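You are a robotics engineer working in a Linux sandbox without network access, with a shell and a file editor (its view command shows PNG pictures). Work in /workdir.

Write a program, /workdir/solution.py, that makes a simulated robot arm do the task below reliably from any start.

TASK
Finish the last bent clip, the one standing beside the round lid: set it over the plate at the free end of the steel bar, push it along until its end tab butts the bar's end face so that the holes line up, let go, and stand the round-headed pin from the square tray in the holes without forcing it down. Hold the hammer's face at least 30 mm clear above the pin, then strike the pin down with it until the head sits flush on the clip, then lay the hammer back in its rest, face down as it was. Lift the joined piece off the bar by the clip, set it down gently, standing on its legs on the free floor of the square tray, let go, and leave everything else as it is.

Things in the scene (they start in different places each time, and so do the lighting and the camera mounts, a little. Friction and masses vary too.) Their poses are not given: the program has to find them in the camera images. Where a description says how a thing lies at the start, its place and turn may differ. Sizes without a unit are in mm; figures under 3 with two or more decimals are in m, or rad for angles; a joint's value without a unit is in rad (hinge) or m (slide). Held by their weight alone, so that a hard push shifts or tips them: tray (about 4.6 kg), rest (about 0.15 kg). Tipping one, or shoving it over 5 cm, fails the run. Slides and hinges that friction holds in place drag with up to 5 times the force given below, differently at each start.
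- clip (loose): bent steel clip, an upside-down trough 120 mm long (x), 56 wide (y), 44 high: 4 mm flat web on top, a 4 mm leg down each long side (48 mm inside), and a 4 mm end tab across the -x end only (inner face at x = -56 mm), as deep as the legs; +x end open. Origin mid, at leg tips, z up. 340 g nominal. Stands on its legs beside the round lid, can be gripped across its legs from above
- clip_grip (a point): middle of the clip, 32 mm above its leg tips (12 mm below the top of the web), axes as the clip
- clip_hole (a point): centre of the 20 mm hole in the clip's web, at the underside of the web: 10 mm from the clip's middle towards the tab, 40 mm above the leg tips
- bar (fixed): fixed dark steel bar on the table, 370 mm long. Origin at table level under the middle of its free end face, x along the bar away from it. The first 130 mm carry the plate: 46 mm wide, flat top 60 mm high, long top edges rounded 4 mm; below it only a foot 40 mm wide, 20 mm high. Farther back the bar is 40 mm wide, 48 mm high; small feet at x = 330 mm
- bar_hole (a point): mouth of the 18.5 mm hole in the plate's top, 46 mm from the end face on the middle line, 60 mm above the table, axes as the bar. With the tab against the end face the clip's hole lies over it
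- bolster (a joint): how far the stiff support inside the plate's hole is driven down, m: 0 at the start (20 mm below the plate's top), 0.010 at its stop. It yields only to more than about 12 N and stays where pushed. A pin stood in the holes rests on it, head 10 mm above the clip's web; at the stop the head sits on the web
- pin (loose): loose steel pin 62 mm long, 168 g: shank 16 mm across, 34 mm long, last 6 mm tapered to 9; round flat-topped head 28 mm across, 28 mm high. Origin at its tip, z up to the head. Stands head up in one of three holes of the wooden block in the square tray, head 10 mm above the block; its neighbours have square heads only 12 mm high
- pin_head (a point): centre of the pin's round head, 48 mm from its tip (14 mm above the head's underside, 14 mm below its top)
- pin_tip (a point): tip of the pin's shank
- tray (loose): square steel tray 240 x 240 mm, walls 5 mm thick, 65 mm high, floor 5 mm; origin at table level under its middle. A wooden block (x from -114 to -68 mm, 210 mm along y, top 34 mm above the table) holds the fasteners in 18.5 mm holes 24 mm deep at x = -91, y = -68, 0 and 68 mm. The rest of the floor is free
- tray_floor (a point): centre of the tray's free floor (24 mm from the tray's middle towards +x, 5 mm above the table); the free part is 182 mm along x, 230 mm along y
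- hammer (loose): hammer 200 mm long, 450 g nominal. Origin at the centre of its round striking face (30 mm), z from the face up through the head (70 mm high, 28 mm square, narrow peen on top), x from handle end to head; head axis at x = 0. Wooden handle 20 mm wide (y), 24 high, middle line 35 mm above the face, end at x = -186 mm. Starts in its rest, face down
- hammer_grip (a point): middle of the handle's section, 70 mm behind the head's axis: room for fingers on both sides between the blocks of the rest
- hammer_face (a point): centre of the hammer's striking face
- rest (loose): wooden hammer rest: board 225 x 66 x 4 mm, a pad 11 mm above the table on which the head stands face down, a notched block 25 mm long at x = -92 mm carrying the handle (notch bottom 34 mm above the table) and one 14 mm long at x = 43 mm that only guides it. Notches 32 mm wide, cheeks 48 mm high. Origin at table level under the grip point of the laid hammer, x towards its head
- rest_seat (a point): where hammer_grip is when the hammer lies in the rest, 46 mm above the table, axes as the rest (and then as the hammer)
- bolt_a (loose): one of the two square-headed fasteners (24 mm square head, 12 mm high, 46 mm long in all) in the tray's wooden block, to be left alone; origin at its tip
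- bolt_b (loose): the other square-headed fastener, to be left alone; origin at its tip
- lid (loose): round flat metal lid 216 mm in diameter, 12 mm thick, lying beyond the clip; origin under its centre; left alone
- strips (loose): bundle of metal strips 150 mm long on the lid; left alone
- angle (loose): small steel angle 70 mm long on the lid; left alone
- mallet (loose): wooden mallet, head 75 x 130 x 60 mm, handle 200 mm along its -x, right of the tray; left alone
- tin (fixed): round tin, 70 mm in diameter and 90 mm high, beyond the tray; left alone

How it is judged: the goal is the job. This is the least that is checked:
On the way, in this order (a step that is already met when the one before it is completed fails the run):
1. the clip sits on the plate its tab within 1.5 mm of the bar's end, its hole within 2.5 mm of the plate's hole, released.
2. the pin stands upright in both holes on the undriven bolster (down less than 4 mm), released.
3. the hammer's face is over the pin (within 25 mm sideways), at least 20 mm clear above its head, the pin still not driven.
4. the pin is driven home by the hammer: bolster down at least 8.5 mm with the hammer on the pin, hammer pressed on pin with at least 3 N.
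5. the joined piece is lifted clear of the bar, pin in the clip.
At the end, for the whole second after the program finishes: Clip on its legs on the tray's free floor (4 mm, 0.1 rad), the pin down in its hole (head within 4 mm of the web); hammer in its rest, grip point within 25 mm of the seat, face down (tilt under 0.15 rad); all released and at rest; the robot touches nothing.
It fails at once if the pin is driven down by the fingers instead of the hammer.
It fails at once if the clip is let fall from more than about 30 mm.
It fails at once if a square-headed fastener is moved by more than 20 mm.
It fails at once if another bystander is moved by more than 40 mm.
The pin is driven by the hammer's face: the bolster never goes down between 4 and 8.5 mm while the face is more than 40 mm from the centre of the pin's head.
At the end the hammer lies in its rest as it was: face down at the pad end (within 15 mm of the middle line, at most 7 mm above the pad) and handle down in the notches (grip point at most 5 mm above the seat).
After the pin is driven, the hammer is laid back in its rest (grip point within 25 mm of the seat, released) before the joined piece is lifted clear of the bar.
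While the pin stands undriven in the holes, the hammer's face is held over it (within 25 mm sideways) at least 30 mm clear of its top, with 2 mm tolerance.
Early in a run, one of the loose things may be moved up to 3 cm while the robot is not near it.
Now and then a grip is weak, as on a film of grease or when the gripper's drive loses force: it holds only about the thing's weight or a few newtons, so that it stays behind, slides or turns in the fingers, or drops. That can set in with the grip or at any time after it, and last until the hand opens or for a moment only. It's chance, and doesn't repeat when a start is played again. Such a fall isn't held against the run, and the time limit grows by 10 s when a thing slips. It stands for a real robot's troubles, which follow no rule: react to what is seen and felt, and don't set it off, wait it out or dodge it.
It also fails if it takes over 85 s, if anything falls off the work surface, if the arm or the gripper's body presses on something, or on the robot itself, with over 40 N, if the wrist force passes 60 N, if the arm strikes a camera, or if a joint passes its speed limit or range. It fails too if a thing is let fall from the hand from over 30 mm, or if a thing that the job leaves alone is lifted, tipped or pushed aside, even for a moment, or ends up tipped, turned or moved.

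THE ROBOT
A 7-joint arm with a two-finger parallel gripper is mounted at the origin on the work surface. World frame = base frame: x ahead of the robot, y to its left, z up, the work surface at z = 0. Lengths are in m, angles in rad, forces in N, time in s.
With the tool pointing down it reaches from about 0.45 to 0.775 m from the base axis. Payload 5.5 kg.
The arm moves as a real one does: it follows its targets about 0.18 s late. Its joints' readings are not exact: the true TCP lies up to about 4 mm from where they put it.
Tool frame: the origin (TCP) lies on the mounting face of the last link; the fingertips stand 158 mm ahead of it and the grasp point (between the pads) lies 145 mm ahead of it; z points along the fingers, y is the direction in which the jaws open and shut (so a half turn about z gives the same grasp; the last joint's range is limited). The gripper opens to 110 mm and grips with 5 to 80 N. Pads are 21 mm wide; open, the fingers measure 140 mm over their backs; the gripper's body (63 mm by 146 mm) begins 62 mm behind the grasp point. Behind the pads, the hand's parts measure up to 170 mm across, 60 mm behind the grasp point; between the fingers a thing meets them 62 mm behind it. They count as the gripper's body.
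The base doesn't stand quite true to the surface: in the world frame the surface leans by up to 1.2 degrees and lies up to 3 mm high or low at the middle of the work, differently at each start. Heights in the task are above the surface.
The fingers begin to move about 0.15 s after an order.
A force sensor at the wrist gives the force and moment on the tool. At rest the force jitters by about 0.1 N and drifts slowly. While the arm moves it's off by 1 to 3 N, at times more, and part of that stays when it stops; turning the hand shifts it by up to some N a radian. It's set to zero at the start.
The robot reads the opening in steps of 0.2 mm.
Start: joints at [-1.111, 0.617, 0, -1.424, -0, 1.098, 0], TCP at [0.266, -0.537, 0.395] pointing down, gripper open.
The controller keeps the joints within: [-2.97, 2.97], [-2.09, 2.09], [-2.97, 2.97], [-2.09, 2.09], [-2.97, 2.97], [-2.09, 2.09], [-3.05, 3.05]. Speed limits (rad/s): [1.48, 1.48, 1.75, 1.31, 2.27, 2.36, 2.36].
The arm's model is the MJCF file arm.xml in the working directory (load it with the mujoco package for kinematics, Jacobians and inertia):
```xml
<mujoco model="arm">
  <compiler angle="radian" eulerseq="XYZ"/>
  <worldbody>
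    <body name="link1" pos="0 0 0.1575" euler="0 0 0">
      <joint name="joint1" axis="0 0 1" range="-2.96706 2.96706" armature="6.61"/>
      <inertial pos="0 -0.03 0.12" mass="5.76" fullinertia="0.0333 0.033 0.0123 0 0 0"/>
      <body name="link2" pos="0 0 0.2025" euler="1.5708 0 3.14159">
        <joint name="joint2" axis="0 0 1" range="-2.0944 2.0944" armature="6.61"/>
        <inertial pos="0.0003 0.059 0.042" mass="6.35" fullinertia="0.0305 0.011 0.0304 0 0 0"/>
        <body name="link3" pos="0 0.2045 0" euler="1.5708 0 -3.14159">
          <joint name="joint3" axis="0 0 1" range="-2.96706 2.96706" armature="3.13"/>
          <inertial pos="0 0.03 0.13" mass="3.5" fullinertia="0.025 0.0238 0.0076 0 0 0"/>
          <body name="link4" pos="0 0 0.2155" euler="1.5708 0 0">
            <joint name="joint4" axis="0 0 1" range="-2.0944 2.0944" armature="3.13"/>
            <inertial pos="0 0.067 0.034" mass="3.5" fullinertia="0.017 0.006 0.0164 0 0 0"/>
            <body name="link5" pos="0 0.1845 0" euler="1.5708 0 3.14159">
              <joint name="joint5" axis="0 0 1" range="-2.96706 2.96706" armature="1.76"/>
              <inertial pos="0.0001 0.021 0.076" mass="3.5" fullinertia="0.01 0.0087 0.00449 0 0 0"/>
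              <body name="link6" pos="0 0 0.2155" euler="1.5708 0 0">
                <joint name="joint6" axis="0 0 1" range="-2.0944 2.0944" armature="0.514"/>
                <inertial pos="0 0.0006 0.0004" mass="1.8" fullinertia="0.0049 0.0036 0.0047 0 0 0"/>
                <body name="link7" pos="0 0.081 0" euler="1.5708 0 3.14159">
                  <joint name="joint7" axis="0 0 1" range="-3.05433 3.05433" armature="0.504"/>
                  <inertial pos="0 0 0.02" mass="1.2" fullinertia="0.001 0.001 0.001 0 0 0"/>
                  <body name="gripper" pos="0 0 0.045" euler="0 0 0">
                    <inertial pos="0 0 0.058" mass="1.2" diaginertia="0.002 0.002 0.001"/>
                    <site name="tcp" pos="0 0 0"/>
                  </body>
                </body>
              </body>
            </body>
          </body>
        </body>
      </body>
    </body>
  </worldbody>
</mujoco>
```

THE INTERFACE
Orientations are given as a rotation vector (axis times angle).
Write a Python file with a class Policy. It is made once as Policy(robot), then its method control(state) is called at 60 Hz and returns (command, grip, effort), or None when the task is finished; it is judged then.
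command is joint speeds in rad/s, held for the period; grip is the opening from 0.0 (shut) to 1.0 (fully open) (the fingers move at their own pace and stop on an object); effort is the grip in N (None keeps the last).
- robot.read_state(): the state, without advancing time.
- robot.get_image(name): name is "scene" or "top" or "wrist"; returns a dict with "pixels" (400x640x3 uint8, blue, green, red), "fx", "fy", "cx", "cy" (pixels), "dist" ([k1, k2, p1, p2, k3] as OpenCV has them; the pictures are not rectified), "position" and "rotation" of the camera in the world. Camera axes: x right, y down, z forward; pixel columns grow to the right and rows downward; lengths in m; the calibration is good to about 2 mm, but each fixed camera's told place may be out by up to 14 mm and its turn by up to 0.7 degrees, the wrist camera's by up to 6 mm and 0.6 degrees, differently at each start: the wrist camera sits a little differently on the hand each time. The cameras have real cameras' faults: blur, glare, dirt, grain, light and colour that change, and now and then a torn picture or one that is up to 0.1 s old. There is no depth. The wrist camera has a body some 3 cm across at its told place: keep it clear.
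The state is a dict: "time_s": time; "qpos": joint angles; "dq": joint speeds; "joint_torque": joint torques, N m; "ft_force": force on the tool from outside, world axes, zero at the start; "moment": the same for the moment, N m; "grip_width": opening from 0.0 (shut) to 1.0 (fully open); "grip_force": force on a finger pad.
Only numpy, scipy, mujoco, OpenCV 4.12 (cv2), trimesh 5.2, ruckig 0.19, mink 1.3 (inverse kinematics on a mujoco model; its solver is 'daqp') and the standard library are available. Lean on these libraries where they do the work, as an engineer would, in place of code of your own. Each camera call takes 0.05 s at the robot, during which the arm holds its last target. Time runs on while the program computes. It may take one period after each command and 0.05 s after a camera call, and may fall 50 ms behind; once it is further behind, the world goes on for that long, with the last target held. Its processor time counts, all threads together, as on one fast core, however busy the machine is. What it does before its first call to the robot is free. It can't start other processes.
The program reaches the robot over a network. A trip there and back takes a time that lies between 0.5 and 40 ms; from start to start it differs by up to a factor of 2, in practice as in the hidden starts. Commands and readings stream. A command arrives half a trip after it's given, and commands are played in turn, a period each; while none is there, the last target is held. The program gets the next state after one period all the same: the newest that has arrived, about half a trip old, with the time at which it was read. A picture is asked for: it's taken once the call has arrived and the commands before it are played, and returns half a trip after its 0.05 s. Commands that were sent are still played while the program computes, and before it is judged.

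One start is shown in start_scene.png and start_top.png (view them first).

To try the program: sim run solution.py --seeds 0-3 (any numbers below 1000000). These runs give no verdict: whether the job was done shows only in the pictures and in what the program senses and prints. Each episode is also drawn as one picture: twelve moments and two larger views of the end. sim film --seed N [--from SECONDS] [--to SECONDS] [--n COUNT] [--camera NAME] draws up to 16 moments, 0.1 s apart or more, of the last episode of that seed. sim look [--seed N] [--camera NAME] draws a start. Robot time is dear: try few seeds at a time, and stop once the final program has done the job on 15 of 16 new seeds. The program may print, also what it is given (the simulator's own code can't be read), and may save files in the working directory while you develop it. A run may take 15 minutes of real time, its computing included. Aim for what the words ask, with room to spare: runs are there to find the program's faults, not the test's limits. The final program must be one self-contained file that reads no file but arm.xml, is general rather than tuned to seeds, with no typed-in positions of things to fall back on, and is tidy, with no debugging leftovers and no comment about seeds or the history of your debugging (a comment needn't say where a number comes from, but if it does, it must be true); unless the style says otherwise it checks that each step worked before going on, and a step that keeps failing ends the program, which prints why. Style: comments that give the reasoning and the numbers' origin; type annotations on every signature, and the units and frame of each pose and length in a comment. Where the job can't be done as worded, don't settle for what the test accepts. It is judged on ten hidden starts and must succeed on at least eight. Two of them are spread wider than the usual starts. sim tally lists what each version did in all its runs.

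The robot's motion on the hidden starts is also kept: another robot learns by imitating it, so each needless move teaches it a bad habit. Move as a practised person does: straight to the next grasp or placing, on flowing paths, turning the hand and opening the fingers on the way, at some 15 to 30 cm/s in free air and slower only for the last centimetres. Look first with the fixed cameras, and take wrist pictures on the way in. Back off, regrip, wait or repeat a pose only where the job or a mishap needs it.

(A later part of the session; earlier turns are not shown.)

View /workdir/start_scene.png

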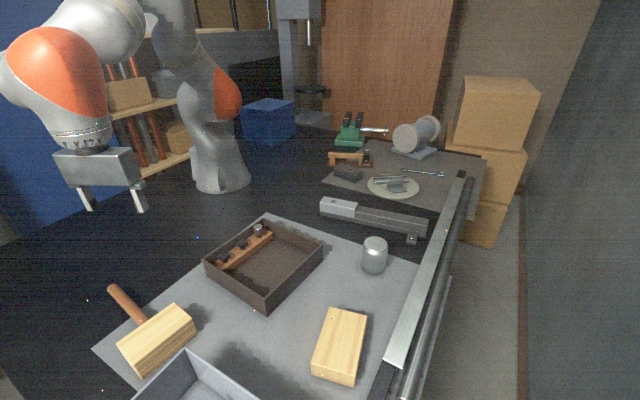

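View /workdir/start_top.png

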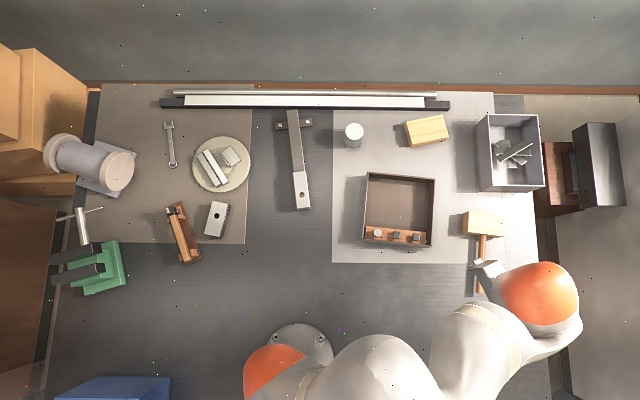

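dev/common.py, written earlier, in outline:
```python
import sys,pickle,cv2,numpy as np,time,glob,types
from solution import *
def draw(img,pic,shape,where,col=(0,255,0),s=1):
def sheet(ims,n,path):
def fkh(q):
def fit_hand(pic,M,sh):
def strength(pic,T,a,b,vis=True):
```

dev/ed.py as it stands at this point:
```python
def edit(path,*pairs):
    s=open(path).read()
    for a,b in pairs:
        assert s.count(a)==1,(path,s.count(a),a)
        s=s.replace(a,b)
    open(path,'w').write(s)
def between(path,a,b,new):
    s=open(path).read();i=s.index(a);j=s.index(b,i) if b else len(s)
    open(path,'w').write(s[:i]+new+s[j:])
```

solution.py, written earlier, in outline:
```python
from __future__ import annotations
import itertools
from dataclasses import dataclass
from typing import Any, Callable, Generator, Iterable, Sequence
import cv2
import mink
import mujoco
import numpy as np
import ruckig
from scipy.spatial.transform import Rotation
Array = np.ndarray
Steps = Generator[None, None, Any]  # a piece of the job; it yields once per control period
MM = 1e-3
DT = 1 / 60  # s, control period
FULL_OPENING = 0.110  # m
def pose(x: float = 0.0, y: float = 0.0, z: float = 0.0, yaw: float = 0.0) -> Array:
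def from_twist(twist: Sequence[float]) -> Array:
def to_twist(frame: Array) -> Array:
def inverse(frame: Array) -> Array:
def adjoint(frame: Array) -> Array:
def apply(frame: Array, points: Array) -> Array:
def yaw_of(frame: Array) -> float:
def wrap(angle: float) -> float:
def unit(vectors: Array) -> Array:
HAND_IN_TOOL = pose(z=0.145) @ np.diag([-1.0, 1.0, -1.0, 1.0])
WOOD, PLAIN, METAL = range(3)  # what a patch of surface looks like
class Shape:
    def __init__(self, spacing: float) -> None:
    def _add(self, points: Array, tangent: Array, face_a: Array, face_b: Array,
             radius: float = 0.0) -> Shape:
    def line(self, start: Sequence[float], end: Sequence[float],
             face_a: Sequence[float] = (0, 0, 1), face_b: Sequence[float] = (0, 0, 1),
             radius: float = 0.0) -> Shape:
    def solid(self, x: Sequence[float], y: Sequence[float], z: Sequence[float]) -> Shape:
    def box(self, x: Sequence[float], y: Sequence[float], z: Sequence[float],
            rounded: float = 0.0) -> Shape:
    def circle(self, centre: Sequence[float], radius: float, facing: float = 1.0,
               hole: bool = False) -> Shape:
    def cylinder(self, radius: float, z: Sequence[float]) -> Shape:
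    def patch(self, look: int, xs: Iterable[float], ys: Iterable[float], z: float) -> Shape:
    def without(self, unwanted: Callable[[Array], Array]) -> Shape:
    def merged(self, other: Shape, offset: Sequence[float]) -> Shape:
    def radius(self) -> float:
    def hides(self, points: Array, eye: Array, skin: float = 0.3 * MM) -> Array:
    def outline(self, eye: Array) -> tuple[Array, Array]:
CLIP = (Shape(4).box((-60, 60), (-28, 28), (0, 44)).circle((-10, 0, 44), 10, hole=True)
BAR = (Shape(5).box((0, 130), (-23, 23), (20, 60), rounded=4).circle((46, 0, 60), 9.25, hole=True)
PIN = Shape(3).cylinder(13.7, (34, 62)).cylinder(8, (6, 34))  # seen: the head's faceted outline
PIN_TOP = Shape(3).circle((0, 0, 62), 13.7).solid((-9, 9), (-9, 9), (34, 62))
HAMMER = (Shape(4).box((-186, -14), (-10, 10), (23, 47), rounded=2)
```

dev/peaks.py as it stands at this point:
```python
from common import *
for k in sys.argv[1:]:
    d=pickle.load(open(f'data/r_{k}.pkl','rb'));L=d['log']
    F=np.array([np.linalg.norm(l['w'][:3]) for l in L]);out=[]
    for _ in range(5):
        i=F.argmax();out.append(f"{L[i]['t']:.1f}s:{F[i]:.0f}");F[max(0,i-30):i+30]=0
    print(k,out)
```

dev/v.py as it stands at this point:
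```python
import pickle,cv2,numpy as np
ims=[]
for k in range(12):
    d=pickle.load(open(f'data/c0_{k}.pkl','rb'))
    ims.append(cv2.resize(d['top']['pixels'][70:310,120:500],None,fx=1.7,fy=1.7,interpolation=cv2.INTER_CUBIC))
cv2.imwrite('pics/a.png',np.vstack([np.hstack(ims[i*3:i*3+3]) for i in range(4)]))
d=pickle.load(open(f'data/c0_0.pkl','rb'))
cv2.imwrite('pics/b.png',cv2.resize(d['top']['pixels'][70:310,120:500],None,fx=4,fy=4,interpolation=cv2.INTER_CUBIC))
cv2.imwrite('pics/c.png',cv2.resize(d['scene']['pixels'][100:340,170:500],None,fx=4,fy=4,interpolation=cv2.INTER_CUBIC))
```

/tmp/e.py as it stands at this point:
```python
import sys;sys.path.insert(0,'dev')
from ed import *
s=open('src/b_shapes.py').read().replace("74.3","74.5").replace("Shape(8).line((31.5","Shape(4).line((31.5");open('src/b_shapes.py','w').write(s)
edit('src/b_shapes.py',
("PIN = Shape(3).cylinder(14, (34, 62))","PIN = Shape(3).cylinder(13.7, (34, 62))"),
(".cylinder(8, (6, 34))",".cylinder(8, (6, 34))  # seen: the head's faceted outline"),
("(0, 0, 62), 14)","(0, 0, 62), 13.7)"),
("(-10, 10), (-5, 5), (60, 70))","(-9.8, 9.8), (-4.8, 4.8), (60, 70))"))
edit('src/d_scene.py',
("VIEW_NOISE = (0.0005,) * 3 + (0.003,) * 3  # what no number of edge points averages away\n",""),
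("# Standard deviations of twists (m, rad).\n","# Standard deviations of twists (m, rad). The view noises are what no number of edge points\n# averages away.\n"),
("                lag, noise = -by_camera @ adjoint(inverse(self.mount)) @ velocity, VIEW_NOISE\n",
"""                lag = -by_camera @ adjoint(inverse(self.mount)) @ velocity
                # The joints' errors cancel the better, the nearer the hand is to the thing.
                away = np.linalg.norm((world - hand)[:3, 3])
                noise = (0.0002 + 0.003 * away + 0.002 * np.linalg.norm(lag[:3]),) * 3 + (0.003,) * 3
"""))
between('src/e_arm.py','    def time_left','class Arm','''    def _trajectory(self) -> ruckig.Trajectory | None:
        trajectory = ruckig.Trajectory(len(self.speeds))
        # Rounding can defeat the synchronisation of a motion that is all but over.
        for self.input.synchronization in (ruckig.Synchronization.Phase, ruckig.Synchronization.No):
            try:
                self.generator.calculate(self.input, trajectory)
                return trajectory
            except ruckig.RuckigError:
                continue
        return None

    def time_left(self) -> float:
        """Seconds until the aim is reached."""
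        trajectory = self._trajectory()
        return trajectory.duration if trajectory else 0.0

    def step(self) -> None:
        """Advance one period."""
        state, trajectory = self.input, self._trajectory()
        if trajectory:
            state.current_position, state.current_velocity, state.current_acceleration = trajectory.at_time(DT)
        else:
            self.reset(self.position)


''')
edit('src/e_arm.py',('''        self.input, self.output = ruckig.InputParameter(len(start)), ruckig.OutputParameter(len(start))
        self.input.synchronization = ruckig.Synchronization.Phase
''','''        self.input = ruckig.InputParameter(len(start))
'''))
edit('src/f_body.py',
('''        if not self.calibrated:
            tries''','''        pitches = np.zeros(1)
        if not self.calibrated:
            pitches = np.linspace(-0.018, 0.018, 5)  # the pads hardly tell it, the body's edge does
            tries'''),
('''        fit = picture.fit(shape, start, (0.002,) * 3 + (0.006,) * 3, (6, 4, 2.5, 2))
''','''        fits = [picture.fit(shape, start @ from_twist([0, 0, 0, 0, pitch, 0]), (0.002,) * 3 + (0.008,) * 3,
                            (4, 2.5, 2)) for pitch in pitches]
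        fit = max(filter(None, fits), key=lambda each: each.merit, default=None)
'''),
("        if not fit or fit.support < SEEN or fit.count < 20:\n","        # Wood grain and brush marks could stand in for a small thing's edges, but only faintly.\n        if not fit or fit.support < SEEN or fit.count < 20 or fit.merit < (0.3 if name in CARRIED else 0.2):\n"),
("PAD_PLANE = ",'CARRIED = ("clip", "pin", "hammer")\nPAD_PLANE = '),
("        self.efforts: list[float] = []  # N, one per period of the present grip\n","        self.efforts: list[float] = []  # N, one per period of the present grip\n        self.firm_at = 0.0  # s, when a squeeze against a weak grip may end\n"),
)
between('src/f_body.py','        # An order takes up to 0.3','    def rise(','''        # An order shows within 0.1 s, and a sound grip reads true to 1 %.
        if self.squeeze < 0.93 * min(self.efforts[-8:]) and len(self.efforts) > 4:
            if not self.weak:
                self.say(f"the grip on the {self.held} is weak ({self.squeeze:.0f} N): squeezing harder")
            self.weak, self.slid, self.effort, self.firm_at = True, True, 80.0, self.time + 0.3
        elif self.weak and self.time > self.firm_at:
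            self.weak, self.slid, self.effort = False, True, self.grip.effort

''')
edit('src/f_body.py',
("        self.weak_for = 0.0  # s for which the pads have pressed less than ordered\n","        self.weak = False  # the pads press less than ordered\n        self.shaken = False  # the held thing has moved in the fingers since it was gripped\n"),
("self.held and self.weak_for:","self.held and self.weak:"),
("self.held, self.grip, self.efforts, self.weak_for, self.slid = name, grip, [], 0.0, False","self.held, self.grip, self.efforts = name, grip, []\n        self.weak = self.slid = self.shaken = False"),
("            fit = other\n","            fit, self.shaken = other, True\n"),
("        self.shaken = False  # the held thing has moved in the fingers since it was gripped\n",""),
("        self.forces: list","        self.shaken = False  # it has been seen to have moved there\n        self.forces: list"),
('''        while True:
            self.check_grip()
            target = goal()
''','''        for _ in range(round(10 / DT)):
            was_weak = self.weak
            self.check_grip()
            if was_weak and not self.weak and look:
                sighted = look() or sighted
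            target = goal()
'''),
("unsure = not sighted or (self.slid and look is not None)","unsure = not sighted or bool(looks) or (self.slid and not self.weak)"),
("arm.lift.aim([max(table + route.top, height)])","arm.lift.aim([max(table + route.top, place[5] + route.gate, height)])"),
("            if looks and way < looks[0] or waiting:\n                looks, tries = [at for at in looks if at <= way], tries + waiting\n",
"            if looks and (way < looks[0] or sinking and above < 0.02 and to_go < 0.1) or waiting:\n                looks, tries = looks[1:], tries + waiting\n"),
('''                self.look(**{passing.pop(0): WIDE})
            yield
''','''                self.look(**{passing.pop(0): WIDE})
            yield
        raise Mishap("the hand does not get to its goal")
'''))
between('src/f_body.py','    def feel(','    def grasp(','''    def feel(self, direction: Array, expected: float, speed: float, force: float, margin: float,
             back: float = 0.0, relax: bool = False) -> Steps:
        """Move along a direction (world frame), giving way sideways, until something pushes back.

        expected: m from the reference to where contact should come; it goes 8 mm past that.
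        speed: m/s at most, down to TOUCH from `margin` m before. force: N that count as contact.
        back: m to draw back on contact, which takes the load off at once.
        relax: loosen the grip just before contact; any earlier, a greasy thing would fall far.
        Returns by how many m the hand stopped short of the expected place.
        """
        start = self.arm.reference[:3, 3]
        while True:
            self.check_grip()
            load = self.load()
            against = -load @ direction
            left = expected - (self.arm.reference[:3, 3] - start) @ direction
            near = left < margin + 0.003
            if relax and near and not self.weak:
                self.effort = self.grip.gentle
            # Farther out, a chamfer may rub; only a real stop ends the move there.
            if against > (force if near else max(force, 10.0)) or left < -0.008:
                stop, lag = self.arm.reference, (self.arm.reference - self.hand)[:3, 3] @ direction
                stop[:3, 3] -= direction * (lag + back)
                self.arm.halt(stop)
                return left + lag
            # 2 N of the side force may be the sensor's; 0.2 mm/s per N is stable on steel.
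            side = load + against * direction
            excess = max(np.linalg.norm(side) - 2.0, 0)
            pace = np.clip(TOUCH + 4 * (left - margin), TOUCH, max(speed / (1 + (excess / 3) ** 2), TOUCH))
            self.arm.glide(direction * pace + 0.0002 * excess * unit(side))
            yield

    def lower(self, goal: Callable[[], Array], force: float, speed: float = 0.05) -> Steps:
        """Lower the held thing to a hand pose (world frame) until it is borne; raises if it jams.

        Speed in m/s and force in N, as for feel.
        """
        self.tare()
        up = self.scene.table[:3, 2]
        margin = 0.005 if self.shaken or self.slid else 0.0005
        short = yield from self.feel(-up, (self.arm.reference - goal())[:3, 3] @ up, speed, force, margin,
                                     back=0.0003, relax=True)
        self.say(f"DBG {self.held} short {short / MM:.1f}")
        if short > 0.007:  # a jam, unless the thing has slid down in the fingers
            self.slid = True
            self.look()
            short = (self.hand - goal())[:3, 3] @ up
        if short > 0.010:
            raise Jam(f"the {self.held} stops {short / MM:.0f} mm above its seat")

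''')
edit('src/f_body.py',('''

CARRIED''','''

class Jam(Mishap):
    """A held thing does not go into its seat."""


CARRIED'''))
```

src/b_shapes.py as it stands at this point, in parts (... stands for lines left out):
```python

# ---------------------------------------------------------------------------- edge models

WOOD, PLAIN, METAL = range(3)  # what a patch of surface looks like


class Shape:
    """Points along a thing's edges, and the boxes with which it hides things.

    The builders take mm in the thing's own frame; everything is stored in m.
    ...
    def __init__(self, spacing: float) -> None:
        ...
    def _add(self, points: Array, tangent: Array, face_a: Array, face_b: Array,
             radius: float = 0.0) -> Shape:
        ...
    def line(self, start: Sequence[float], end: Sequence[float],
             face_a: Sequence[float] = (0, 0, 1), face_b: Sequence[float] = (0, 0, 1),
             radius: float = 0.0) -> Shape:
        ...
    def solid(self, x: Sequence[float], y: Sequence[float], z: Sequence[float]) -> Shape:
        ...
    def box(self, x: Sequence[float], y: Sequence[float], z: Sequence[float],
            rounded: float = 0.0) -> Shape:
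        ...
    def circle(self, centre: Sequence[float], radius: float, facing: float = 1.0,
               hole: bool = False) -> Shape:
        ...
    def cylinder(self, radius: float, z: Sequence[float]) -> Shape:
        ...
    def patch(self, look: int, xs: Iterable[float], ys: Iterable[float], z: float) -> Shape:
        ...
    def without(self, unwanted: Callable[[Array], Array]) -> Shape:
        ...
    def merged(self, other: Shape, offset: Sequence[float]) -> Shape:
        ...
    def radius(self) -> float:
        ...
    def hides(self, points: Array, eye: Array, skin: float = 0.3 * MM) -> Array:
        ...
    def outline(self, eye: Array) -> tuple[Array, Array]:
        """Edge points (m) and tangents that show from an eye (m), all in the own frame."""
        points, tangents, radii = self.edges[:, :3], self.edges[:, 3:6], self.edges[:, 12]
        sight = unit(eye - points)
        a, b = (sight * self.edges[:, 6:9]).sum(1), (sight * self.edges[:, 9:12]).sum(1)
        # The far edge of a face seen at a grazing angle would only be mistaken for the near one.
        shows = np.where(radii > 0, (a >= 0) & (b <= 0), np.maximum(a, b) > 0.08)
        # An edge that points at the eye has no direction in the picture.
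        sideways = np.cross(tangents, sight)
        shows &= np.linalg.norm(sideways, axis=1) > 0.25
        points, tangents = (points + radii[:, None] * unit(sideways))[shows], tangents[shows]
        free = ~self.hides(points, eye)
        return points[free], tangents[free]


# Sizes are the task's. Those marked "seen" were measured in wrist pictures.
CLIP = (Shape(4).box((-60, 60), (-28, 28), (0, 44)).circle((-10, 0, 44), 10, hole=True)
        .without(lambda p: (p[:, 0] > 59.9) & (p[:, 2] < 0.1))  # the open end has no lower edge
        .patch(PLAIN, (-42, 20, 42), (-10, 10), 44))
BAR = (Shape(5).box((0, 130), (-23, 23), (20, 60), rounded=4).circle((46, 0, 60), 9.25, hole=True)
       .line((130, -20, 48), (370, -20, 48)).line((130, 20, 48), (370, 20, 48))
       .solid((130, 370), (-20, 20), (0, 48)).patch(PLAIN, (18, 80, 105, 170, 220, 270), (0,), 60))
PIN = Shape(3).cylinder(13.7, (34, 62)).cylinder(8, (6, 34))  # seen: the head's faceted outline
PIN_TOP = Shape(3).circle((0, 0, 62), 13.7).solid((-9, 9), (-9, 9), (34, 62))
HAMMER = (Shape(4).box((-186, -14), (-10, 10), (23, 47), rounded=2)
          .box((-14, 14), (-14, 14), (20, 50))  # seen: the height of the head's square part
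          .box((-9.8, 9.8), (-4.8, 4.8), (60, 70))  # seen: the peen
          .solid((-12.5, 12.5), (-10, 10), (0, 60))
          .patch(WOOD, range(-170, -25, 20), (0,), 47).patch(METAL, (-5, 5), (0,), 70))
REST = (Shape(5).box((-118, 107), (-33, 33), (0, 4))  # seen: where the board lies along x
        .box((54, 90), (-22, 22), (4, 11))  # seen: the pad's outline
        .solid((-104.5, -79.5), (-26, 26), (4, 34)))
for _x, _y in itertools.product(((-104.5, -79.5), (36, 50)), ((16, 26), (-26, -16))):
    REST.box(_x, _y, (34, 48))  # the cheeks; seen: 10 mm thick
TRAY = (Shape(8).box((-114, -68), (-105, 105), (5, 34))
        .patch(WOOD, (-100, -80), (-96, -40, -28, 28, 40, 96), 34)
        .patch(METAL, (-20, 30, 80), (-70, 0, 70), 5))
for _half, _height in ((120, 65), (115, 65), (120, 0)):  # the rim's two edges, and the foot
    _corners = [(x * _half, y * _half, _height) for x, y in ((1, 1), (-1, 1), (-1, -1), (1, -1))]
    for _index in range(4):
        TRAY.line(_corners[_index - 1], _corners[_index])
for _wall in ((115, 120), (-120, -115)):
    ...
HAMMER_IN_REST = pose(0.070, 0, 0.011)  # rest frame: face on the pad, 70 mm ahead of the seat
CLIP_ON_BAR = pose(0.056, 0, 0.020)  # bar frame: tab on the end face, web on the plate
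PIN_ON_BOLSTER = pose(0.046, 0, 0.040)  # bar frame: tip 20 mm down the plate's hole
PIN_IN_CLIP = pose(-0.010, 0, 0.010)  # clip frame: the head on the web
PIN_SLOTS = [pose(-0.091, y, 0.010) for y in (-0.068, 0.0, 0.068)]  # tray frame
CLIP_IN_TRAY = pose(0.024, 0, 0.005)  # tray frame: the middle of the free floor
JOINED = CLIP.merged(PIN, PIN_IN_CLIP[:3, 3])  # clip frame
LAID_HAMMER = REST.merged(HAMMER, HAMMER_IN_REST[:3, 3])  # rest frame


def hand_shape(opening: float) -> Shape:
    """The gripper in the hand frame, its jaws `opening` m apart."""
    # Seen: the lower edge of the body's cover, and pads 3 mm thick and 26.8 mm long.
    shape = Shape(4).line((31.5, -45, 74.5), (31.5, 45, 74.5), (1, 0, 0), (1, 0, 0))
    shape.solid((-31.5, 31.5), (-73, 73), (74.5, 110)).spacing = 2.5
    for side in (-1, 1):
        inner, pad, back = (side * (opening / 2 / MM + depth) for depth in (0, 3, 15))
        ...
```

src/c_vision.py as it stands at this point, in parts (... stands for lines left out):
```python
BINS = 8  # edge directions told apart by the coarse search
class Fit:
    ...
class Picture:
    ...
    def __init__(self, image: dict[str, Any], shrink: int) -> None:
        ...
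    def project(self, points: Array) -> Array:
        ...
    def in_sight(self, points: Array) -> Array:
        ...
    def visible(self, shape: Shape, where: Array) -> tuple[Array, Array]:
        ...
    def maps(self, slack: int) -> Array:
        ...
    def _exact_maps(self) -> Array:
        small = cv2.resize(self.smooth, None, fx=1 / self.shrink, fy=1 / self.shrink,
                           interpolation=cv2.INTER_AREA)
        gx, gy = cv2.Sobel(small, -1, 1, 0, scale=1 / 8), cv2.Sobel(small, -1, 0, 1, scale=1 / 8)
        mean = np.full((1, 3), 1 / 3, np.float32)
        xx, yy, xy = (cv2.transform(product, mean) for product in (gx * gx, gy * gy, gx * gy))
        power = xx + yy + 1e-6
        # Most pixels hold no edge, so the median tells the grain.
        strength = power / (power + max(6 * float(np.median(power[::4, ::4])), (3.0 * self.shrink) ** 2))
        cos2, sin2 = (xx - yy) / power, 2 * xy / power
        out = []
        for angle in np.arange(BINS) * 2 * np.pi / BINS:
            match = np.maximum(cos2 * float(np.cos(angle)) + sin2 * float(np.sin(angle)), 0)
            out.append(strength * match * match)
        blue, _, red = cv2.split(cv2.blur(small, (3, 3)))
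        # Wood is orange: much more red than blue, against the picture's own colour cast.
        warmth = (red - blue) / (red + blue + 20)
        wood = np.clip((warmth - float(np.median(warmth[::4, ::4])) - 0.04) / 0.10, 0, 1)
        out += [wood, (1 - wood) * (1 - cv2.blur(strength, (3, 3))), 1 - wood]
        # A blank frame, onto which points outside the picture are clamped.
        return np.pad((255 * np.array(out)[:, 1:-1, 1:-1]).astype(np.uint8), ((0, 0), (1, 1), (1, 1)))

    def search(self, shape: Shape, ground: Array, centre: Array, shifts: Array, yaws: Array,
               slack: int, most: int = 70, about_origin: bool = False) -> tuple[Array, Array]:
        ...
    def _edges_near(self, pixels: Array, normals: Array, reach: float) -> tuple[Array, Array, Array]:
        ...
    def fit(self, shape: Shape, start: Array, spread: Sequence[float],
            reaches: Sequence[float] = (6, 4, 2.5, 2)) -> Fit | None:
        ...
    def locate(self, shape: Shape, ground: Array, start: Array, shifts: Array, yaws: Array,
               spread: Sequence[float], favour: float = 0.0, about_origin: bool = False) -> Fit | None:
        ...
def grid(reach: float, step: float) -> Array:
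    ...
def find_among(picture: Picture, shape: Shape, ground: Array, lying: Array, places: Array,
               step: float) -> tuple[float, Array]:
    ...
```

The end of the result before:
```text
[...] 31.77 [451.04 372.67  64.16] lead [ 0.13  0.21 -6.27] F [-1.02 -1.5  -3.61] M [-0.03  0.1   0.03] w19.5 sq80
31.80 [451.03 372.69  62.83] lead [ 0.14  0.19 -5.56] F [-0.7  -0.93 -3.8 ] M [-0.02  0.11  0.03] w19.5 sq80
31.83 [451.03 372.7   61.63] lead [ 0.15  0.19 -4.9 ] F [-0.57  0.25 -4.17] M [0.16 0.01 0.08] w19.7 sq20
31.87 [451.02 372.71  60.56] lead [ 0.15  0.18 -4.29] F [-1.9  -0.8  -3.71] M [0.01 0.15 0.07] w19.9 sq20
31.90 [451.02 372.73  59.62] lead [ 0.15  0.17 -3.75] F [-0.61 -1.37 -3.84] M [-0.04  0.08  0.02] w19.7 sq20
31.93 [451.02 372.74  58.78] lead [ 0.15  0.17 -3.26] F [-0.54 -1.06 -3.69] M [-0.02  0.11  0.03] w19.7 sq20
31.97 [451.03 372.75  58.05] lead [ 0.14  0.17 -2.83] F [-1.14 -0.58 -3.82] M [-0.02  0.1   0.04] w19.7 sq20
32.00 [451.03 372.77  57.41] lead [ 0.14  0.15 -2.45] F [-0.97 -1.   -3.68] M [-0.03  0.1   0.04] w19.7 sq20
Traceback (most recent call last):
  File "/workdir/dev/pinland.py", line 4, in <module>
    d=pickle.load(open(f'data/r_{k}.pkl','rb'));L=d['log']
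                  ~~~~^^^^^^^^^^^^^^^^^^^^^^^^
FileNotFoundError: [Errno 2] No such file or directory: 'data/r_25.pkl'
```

```bash
cd /workdir && cat > dev/prof.py <<'E'
from common import *
ims=[]
for k in sys.argv[1:]:
    d=pickle.load(open(f'data/r_{k}.pkl','rb'));L=d['log']
    t=np.array([l['t'] for l in L]);v=np.array([np.linalg.norm(l['v'][:3]) for l in L]);w=np.array([abs(l['v'][5]) for l in L]);z=np.array([l['hand'][2,3] for l in L]);o=np.array([l['width'] for l in L])
    q=np.array([l['q'] for l in L]);dq=np.abs(np.diff(q,axis=0)/np.maximum(np.diff(t),1/60)[:,None])/SPEED_LIMITS
    im=np.full((220,1800,3),255,np.uint8)
    for s in range(0,45): cv2.line(im,(s*40,0),(s*40,220),(235,235,235)); 
    for s in range(0,45,5): cv2.putText(im,str(s),(s*40,12),0,.4,(0,0,0))
    for y,sc,c in((v,500,(0,0,255)),(z,700,(255,0,0)),(w,80,(0,160,0)),(o,700,(150,150,150))):
        cv2.polylines(im,[np.c_[t*40,215-y*sc].astype(np.int32)],False,c,1,cv2.LINE_AA)
    for p in d['pics']: cv2.circle(im,(int(p['t']*40),20),2,(0,0,0),-1)
    ims.append(im); print(k,dq.max(0),t[dq.argmax(0)])
sheet(ims,1,'pics/a.png')
E
python dev/prof.py 19 20 22 24
```

View /workdir/pics/a.png

```text
19 [0.3338 0.2865 0.0043 0.3065 0.0102 0.215  0.646 ] [30.3667 28.5417  2.55   38.1667 14.9917 28.5417  8.2917]
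20 [0.3855 0.3002 0.1075 0.2804 0.0753 0.2221 0.8494] [ 7.5667 27.6917  7.8    38.3917  7.8    27.675   7.6667]
22 [0.4222 0.3386 0.1867 0.6296 0.1381 0.2477 0.8501] [ 7.575  23.7167  7.525  35.6     7.5083 26.05    8.4917]
24 [0.3343 0.331  0.0042 0.3064 0.0103 0.2462 0.5648] [29.6417 27.5417  2.9583 30.0917  4.825  27.525   8.2917]
```

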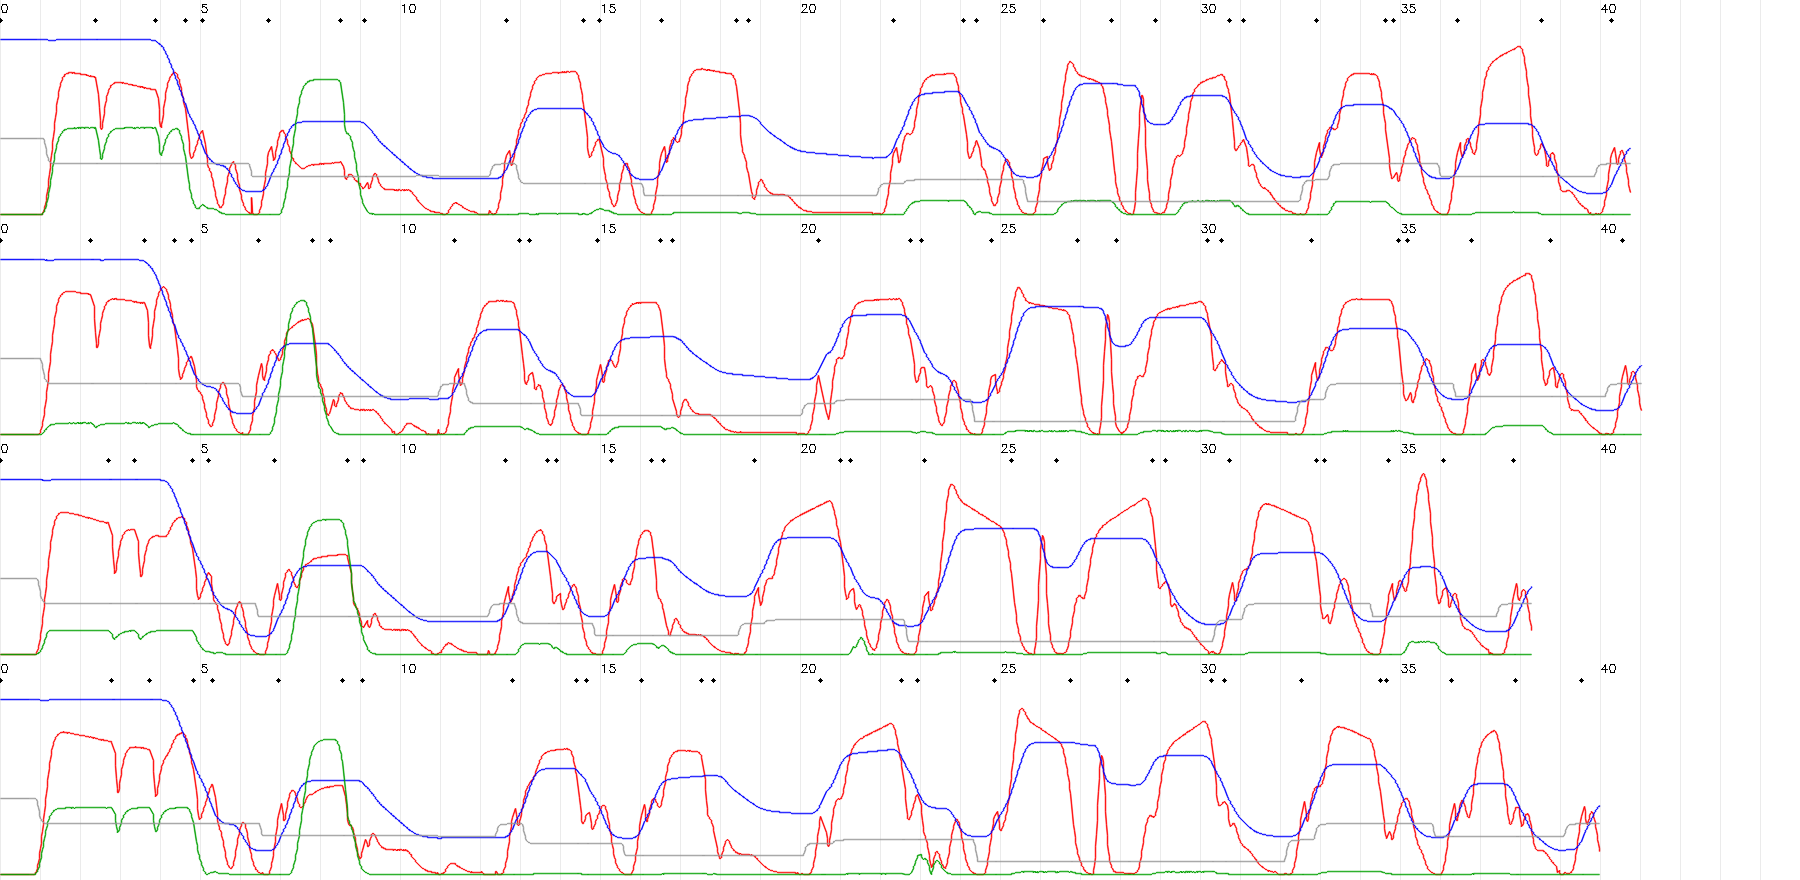

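```bash
cd /workdir && cat > dev/t_margin.py <<'E'
from common import *
import solution as S
seen=set()
files=sorted(glob.glob('data/r_*.pkl'),key=lambda f:int(f[7:-4]))
for f in files:
    d=pickle.load(open(f,'rb'))
    if len(d['pics'])<2: continue
    top=Picture(d['pics'][1]['image'],1)
    key=tuple(np.round(top.told[:3,3],5))
    if key in seen: continue
    seen.add(key)
    s=Senses(None); s.scene=Scene(np.eye(4))
    places = grid(0.80, 0.010); places = places[(places[:, 0] > 0.15) & (np.hypot(*places.T) > 0.33)]
    out=[]
    for name, shape in (("tray", TRAY), ("bar", BAR), ("rest", LAID_HAMMER), ("clip", CLIP)):
        P=places[~s.occupied(places)]
        sc,w=find_among(top,shape,inverse(top.told),np.eye(4),P,0.01)
        sc2,w2=find_among(top,shape,inverse(top.told),np.eye(4),P[np.hypot(*(P-w[:2,3]).T)>0.06],0.01)
        s.scene.place(name,shape,w)
        out.append(f"{name} {sc:.2f}/{sc2:.2f} ({w[0,3]:.2f},{w[1,3]:.2f},{yaw_of(w):.1f})")
    print(f[5:],' '.join(out))
E
OMP_NUM_THREADS=1 python dev/t_margin.py
```

View /workdir/start_top.png

```text
r_0.pkl tray 0.75/0.37 (0.48,-0.19,0.0) bar 0.72/0.47 (0.47,0.08,0.1) rest 0.55/0.40 (0.35,0.45,0.4) clip 0.75/0.46 (0.38,0.29,-1.8)
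r_1.pkl tray 0.80/0.59 (0.54,-0.25,0.0) bar 0.78/0.48 (0.45,0.12,-0.1) rest 0.61/0.47 (0.37,0.47,-0.0) clip 0.63/0.56 (0.47,0.29,-2.9)
r_2.pkl tray 0.67/0.33 (0.55,-0.19,-0.1) bar 0.70/0.43 (0.46,0.09,-0.1) rest 0.50/0.40 (0.44,0.49,0.1) clip 0.65/0.34 (0.39,0.29,-1.0)
r_3.pkl tray 0.74/0.42 (0.54,-0.22,-0.0) bar 0.79/0.50 (0.49,0.08,-0.1) rest 0.61/0.45 (0.47,0.34,0.0) clip 0.80/0.40 (0.44,0.19,0.7)
r_4.pkl tray 0.74/0.58 (0.60,-0.27,0.0) bar 0.85/0.46 (0.48,-0.05,0.0) rest 0.60/0.54 (0.39,0.45,0.2) clip 0.77/0.58 (0.48,0.23,-1.0)
r_5.pkl tray 0.43/0.32 (0.60,-0.23,-0.1) bar 0.67/0.44 (0.47,0.08,0.1) rest 0.44/0.32 (0.48,0.44,0.1) clip 0.74/0.39 (0.43,0.30,1.5)
r_6.pkl tray 0.61/0.35 (0.55,-0.28,0.1) bar 0.81/0.53 (0.49,-0.02,-0.0) rest 0.50/0.39 (0.37,0.29,-0.1) clip 0.83/0.48 (0.51,0.15,-2.8)
r_7.pkl tray 0.65/0.49 (0.56,-0.26,-0.1) bar 0.86/0.56 (0.50,-0.03,0.1) rest 0.61/0.49 (0.38,0.37,0.4) clip 0.75/0.44 (0.51,0.19,1.3)
r_8.pkl tray 0.77/0.53 (0.56,-0.33,-0.0) bar 0.84/0.62 (0.44,0.00,-0.1) rest 0.59/0.42 (0.44,0.28,0.2) clip 0.84/0.45 (0.48,0.12,-0.7)
r_9.pkl tray 0.45/0.35 (0.56,-0.28,0.0) bar 0.76/0.54 (0.41,0.07,-0.1) rest 0.52/0.27 (0.40,0.49,0.5) clip 0.61/0.50 (0.32,0.31,0.6)
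r_10.pkl tray 0.74/0.49 (0.57,-0.24,-0.0) bar 0.79/0.51 (0.53,0.00,-0.1) rest 0.59/0.51 (0.50,0.29,-0.2) clip 0.80/0.51 (0.46,0.11,-2.5)
r_11.pkl tray 0.80/0.46 (0.60,-0.17,0.0) bar 0.82/0.49 (0.48,0.10,-0.1) rest 0.51/0.38 (0.45,0.44,-0.1) clip 0.76/0.40 (0.40,0.31,2.7)
r_13.pkl tray 0.43/0.28 (0.61,-0.29,0.1) bar 0.65/0.39 (0.49,0.09,-0.1) rest 0.36/0.30 (0.41,0.41,0.1) clip 0.71/0.32 (0.43,0.19,-0.2)
r_14.pkl tray 0.72/0.43 (0.56,-0.30,0.1) bar 0.76/0.48 (0.45,0.02,-0.1) rest 0.58/0.38 (0.44,0.46,0.4) clip 0.84/0.43 (0.50,0.16,2.0)
r_15.pkl tray 0.59/0.41 (0.53,-0.31,0.0) bar 0.69/0.43 (0.49,0.03,-0.1) rest 0.41/0.31 (0.38,0.42,0.1) clip 0.59/0.37 (0.54,0.24,1.4)
r_16.pkl tray 0.64/0.53 (0.59,-0.34,-0.1) bar 0.80/0.50 (0.50,0.03,0.1) rest 0.49/0.35 (0.39,0.50,0.3) clip 0.65/0.28 (0.49,0.29,1.1)
r_17.pkl tray 0.86/0.61 (0.50,-0.21,0.0) bar 0.80/0.50 (0.49,0.05,-0.1) rest 0.56/0.46 (0.48,0.44,0.4) clip 0.82/0.53 (0.42,0.17,0.8)
r_18.pkl tray 0.72/0.47 (0.55,-0.28,-0.0) bar 0.81/0.59 (0.46,-0.05,0.0) rest 0.59/0.33 (0.40,0.36,0.0) clip 0.90/0.56 (0.48,0.07,2.9)
r_19.pkl tray 0.77/0.62 (0.55,-0.37,0.0) bar 0.84/0.54 (0.50,0.05,-0.0) rest 0.54/0.40 (0.43,0.38,0.2) clip 0.73/0.47 (0.42,0.21,2.4)
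r_20.pkl tray 0.67/0.47 (0.53,-0.38,0.0) bar 0.77/0.50 (0.50,0.00,-0.1) rest 0.44/0.31 (0.37,0.40,-0.0) clip 0.84/0.51 (0.48,0.18,-1.6)
r_21.pkl tray 0.73/0.67 (0.51,-0.37,0.1) bar 0.85/0.53 (0.50,0.07,-0.1) rest 0.63/0.46 (0.45,0.40,-0.0) clip 0.78/0.51 (0.52,0.21,2.3)
r_22.pkl tray 0.74/0.52 (0.58,-0.21,-0.1) bar 0.83/0.67 (0.43,-0.03,0.0) rest 0.58/0.41 (0.44,0.45,0.1) clip 0.67/0.47 (0.35,0.25,-2.3)
r_23.pkl tray 0.73/0.56 (0.55,-0.30,-0.0) bar 0.82/0.55 (0.51,0.06,-0.1) rest 0.57/0.40 (0.41,0.49,-0.1) clip 0.71/0.42 (0.46,0.33,-1.2)
r_24.pkl tray 0.80/0.52 (0.54,-0.17,0.0) bar 0.87/0.64 (0.43,0.06,0.0) rest 0.67/0.52 (0.41,0.46,0.0) clip 0.79/0.50 (0.37,0.28,2.0)
```

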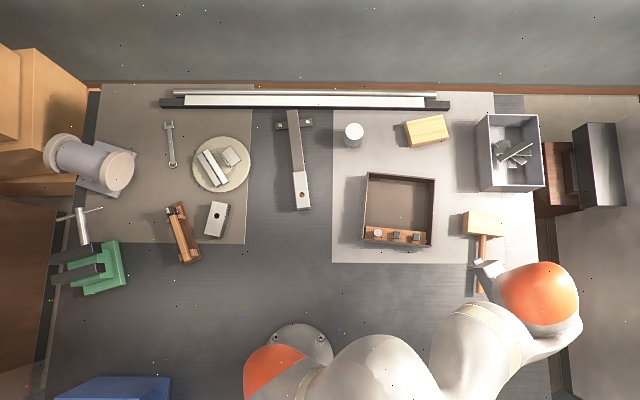

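```bash
cd /workdir && cat > dev/t_margin2.py <<'E'
from common import *
ims=[]
for k in (1,4,9,10,13,21):
    d=pickle.load(open(f'data/r_{k}.pkl','rb'))
    top=Picture(d['pics'][1]['image'],1); im=top.pixels.copy(); im=cv2.resize(im,None,fx=1.5,fy=1.5)
    s=Senses(None); s.scene=Scene(np.eye(4))
    places = grid(0.80, 0.010); places = places[(places[:, 0] > 0.15) & (np.hypot(*places.T) > 0.33)]
    for name, shape in (("tray", TRAY), ("bar", BAR), ("rest", LAID_HAMMER), ("clip", CLIP)):
        P=places[~s.occupied(places)]
        sc,w=find_among(top,shape,inverse(top.told),np.eye(4),P,0.01)
        sc2,w2=find_among(top,shape,inverse(top.told),np.eye(4),P[np.hypot(*(P-w[:2,3]).T)>0.06],0.01)
        s.scene.place(name,shape,w)
        if sc2>0.8*sc:
            draw(im,top,shape,inverse(top.told)@w,(0,255,0),1.5);draw(im,top,shape,inverse(top.told)@w2,(0,0,255),1.5)
    ims.append(im[80:480,100:860])
sheet(ims,2,'pics/a.png')
E
OMP_NUM_THREADS=1 python dev/t_margin2.py
```

View /workdir/pics/a.png

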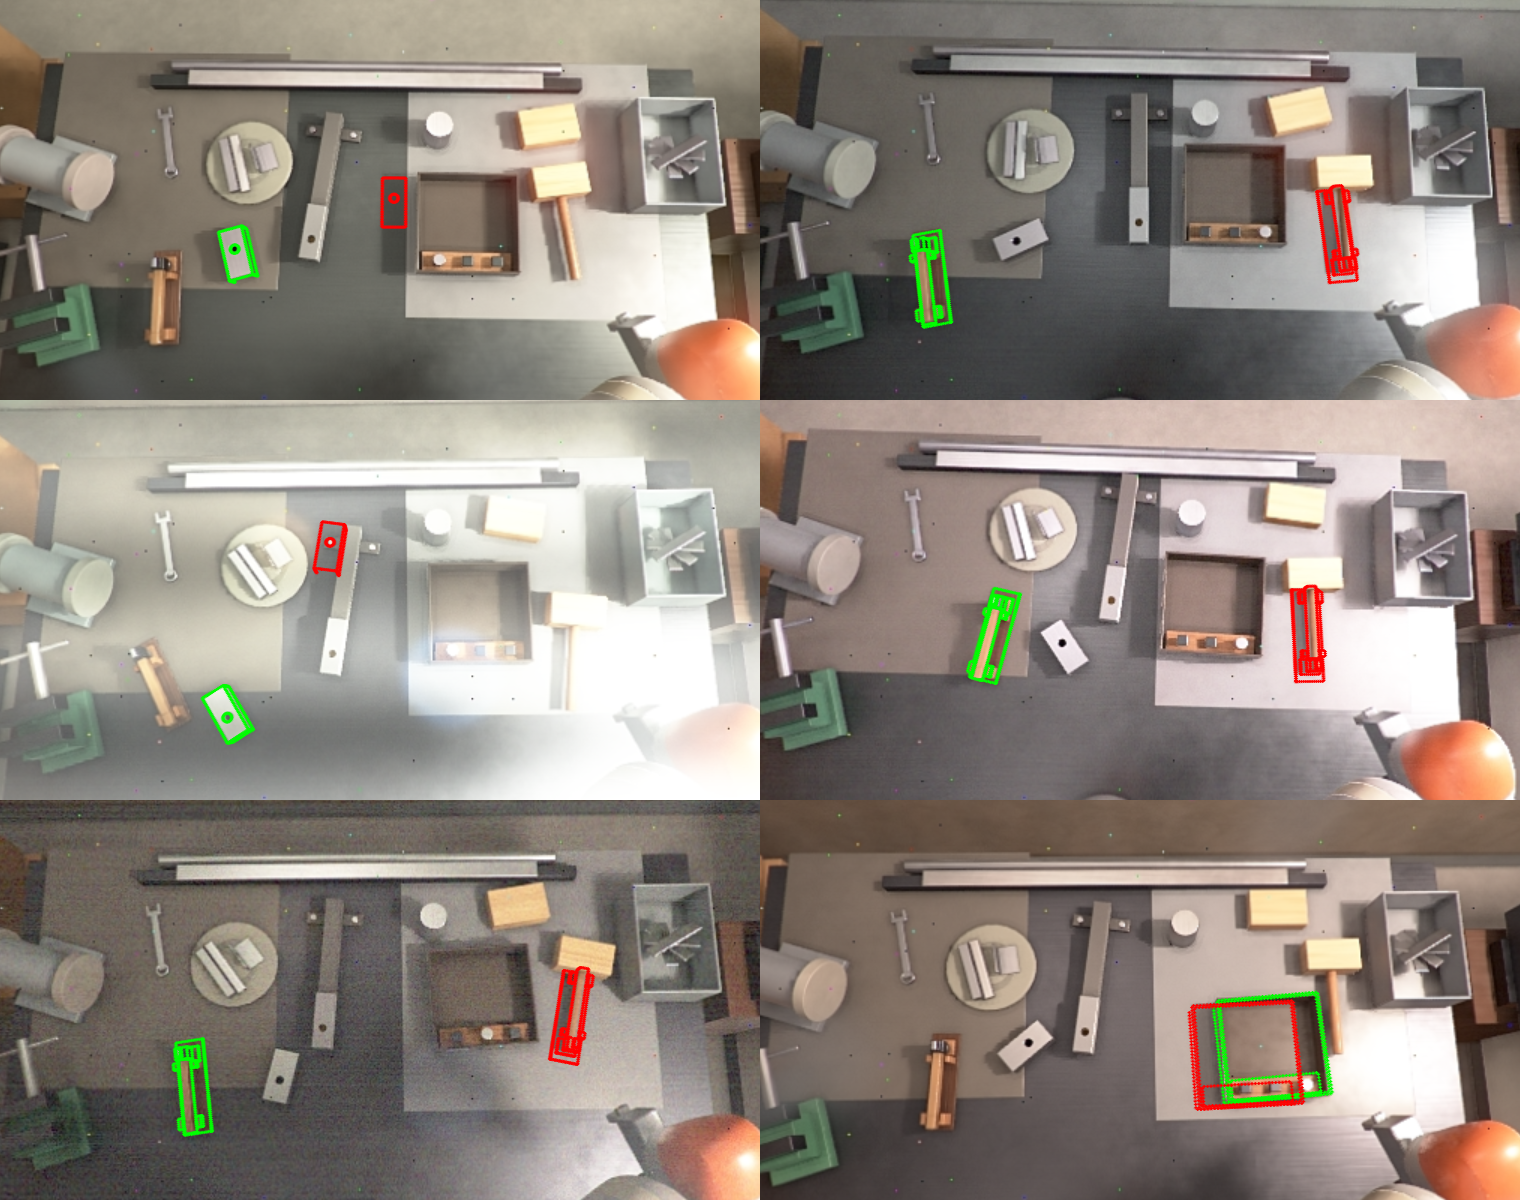

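```bash
cd /workdir && python - <<'E'
import sys; sys.path.insert(0,'dev')
from ed import *
edit('src/b_shapes.py',
("WOOD, PLAIN, METAL = range(3)","WOOD, PLAIN, METAL, HOLE = range(4)"),
("""        .patch(WOOD, (-100, -80), (-96, -40, -28, 28, 40, 96), 34)
        .patch(METAL, (-20, 30, 80), (-70, 0, 70), 5))""",
"""        .patch(WOOD, (-100, -91, -82), (-97, -90, -34, 34, 90, 97), 34)
        .patch(METAL, (-20, 80), (-70, 0, 70), 5))"""),
("LAID_HAMMER = REST.merged(HAMMER, HAMMER_IN_REST[:3, 3])  # rest frame\n",
"""LAID_HAMMER = REST.merged(HAMMER, HAMMER_IN_REST[:3, 3])  # rest frame
# From afar, the dark hole is what tells the clip from any other plain oblong.
FAR_CLIP = CLIP.merged(Shape(4).patch(HOLE, (-12, -10, -8), (-2, 2), 44), (0, 0, 0))
"""))
edit('src/c_vision.py',
("""        out += [wood, (1 - wood) * (1 - cv2.blur(strength, (3, 3))), 1 - wood]
""","""        # The top camera shows the clip's hole as a dark spot some 7 px across.
        hole = np.clip(3 * (1 - (red + 10) / (cv2.blur(red, (15, 15)) + 10)), 0, 1)
        out += [wood, (1 - wood) * (1 - cv2.blur(strength, (3, 3))), 1 - wood, hole]
"""))
s=open('dev/t_margin.py').read().replace('"clip", CLIP','"clip", FAR_CLIP').replace("P=places[~s.occupied(places)]","P=places[~s.occupied(places)]\n        if name!='tray': P=P[P[:,1]>s.scene.local('tray')[1,3]]")
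s=s.replace("""for f in files:
    d=pickle.load(open(f,'rb'))
    if len(d['pics'])<2: continue
    top=Picture(d['pics'][1]['image'],1)""","""for f in files:
    d=pickle.load(open(f,'rb'))
    if len(d['pics'])<2: continue
    top=Picture(d['pics'][1]['image'],1)""")
open('dev/t_margin.py','w').write(s)
E
OMP_NUM_THREADS=1 python dev/t_margin.py
```

```text
r_0.pkl tray 0.75/0.36 (0.48,-0.19,0.0) bar 0.72/0.47 (0.47,0.08,0.1) rest 0.55/0.39 (0.34,0.45,0.4) clip 0.79/0.35 (0.38,0.29,-1.8)
r_1.pkl tray 0.80/0.52 (0.54,-0.25,0.0) bar 0.78/0.47 (0.45,0.12,-0.1) rest 0.63/0.49 (0.37,0.47,0.1) clip 0.66/0.41 (0.47,0.29,-2.9)
r_2.pkl tray 0.68/0.33 (0.55,-0.19,-0.1) bar 0.70/0.43 (0.46,0.09,-0.1) rest 0.50/0.36 (0.44,0.49,0.1) clip 0.67/0.37 (0.39,0.29,-1.0)
r_3.pkl tray 0.68/0.39 (0.54,-0.22,-0.0) bar 0.79/0.50 (0.49,0.08,-0.1) rest 0.61/0.45 (0.47,0.34,0.0) clip 0.83/0.36 (0.44,0.19,0.7)
r_4.pkl tray 0.74/0.50 (0.60,-0.27,0.0) bar 0.85/0.53 (0.48,-0.05,0.0) rest 0.60/0.45 (0.39,0.45,0.2) clip 0.80/0.49 (0.48,0.23,-1.0)
r_5.pkl tray 0.43/0.31 (0.60,-0.23,-0.1) bar 0.67/0.41 (0.47,0.08,0.1) rest 0.44/0.30 (0.48,0.44,0.1) clip 0.76/0.32 (0.43,0.30,1.5)
r_6.pkl tray 0.61/0.31 (0.55,-0.28,0.1) bar 0.81/0.53 (0.49,-0.02,-0.0) rest 0.50/0.33 (0.37,0.29,-0.1) clip 0.83/0.42 (0.51,0.15,-2.8)
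r_7.pkl tray 0.68/0.46 (0.56,-0.26,-0.1) bar 0.86/0.56 (0.50,-0.03,0.1) rest 0.61/0.41 (0.38,0.37,0.4) clip 0.82/0.42 (0.51,0.19,1.2)
r_8.pkl tray 0.77/0.48 (0.56,-0.33,-0.0) bar 0.87/0.62 (0.43,0.00,-0.1) rest 0.59/0.46 (0.44,0.28,0.2) clip 0.86/0.36 (0.49,0.12,-0.7)
r_9.pkl tray 0.40/0.31 (0.56,-0.28,0.0) bar 0.76/0.54 (0.41,0.07,-0.1) rest 0.52/0.33 (0.40,0.49,0.5) clip 0.65/0.37 (0.32,0.31,0.6)
r_10.pkl tray 0.72/0.45 (0.57,-0.24,-0.0) bar 0.79/0.51 (0.53,0.00,-0.1) rest 0.57/0.42 (0.49,0.29,-0.2) clip 0.81/0.41 (0.46,0.11,-2.5)
r_11.pkl tray 0.80/0.43 (0.60,-0.17,0.0) bar 0.82/0.49 (0.48,0.10,-0.1) rest 0.51/0.35 (0.45,0.44,-0.1) clip 0.77/0.30 (0.40,0.31,2.7)
r_13.pkl tray 0.42/0.25 (0.61,-0.29,0.1) bar 0.65/0.39 (0.49,0.09,-0.1) rest 0.36/0.24 (0.41,0.41,0.1) clip 0.73/0.34 (0.43,0.19,-0.2)
r_14.pkl tray 0.72/0.39 (0.56,-0.30,0.1) bar 0.76/0.48 (0.45,0.02,-0.1) rest 0.58/0.38 (0.44,0.46,0.4) clip 0.87/0.37 (0.50,0.16,2.0)
r_15.pkl tray 0.59/0.39 (0.53,-0.31,0.0) bar 0.69/0.42 (0.49,0.03,-0.1) rest 0.41/0.25 (0.38,0.42,0.1) clip 0.63/0.24 (0.54,0.24,1.4)
r_16.pkl tray 0.60/0.48 (0.59,-0.35,-0.1) bar 0.80/0.50 (0.50,0.03,0.1) rest 0.50/0.35 (0.39,0.50,0.2) clip 0.69/0.33 (0.49,0.29,1.1)
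r_17.pkl tray 0.85/0.55 (0.50,-0.21,0.0) bar 0.80/0.50 (0.49,0.05,-0.1) rest 0.59/0.37 (0.48,0.44,0.4) clip 0.85/0.35 (0.42,0.17,0.8)
r_18.pkl tray 0.72/0.42 (0.55,-0.28,-0.0) bar 0.81/0.59 (0.46,-0.05,0.0) rest 0.59/0.40 (0.40,0.36,0.0) clip 0.90/0.46 (0.48,0.07,2.9)
r_19.pkl tray 0.75/0.56 (0.55,-0.37,0.0) bar 0.84/0.54 (0.50,0.05,-0.0) rest 0.54/0.40 (0.43,0.38,0.2) clip 0.78/0.39 (0.42,0.21,2.5)
r_20.pkl tray 0.68/0.41 (0.53,-0.38,0.0) bar 0.77/0.48 (0.50,0.00,-0.1) rest 0.39/0.32 (0.38,0.40,0.0) clip 0.84/0.36 (0.48,0.18,-1.6)
r_21.pkl tray 0.69/0.61 (0.51,-0.37,0.1) bar 0.85/0.53 (0.50,0.07,-0.1) rest 0.62/0.43 (0.45,0.41,0.0) clip 0.82/0.37 (0.52,0.21,2.2)
r_22.pkl tray 0.74/0.49 (0.58,-0.21,-0.1) bar 0.83/0.67 (0.43,-0.03,0.0) rest 0.62/0.41 (0.44,0.44,0.1) clip 0.76/0.41 (0.35,0.25,-2.3)
r_23.pkl tray 0.69/0.50 (0.55,-0.30,-0.0) bar 0.82/0.55 (0.51,0.06,-0.1) rest 0.57/0.38 (0.41,0.49,-0.1) clip 0.75/0.35 (0.46,0.33,-1.2)
r_24.pkl tray 0.80/0.48 (0.54,-0.17,0.0) bar 0.87/0.64 (0.43,0.06,0.0) rest 0.67/0.47 (0.41,0.46,0.0) clip 0.81/0.41 (0.37,0.28,2.0)
```

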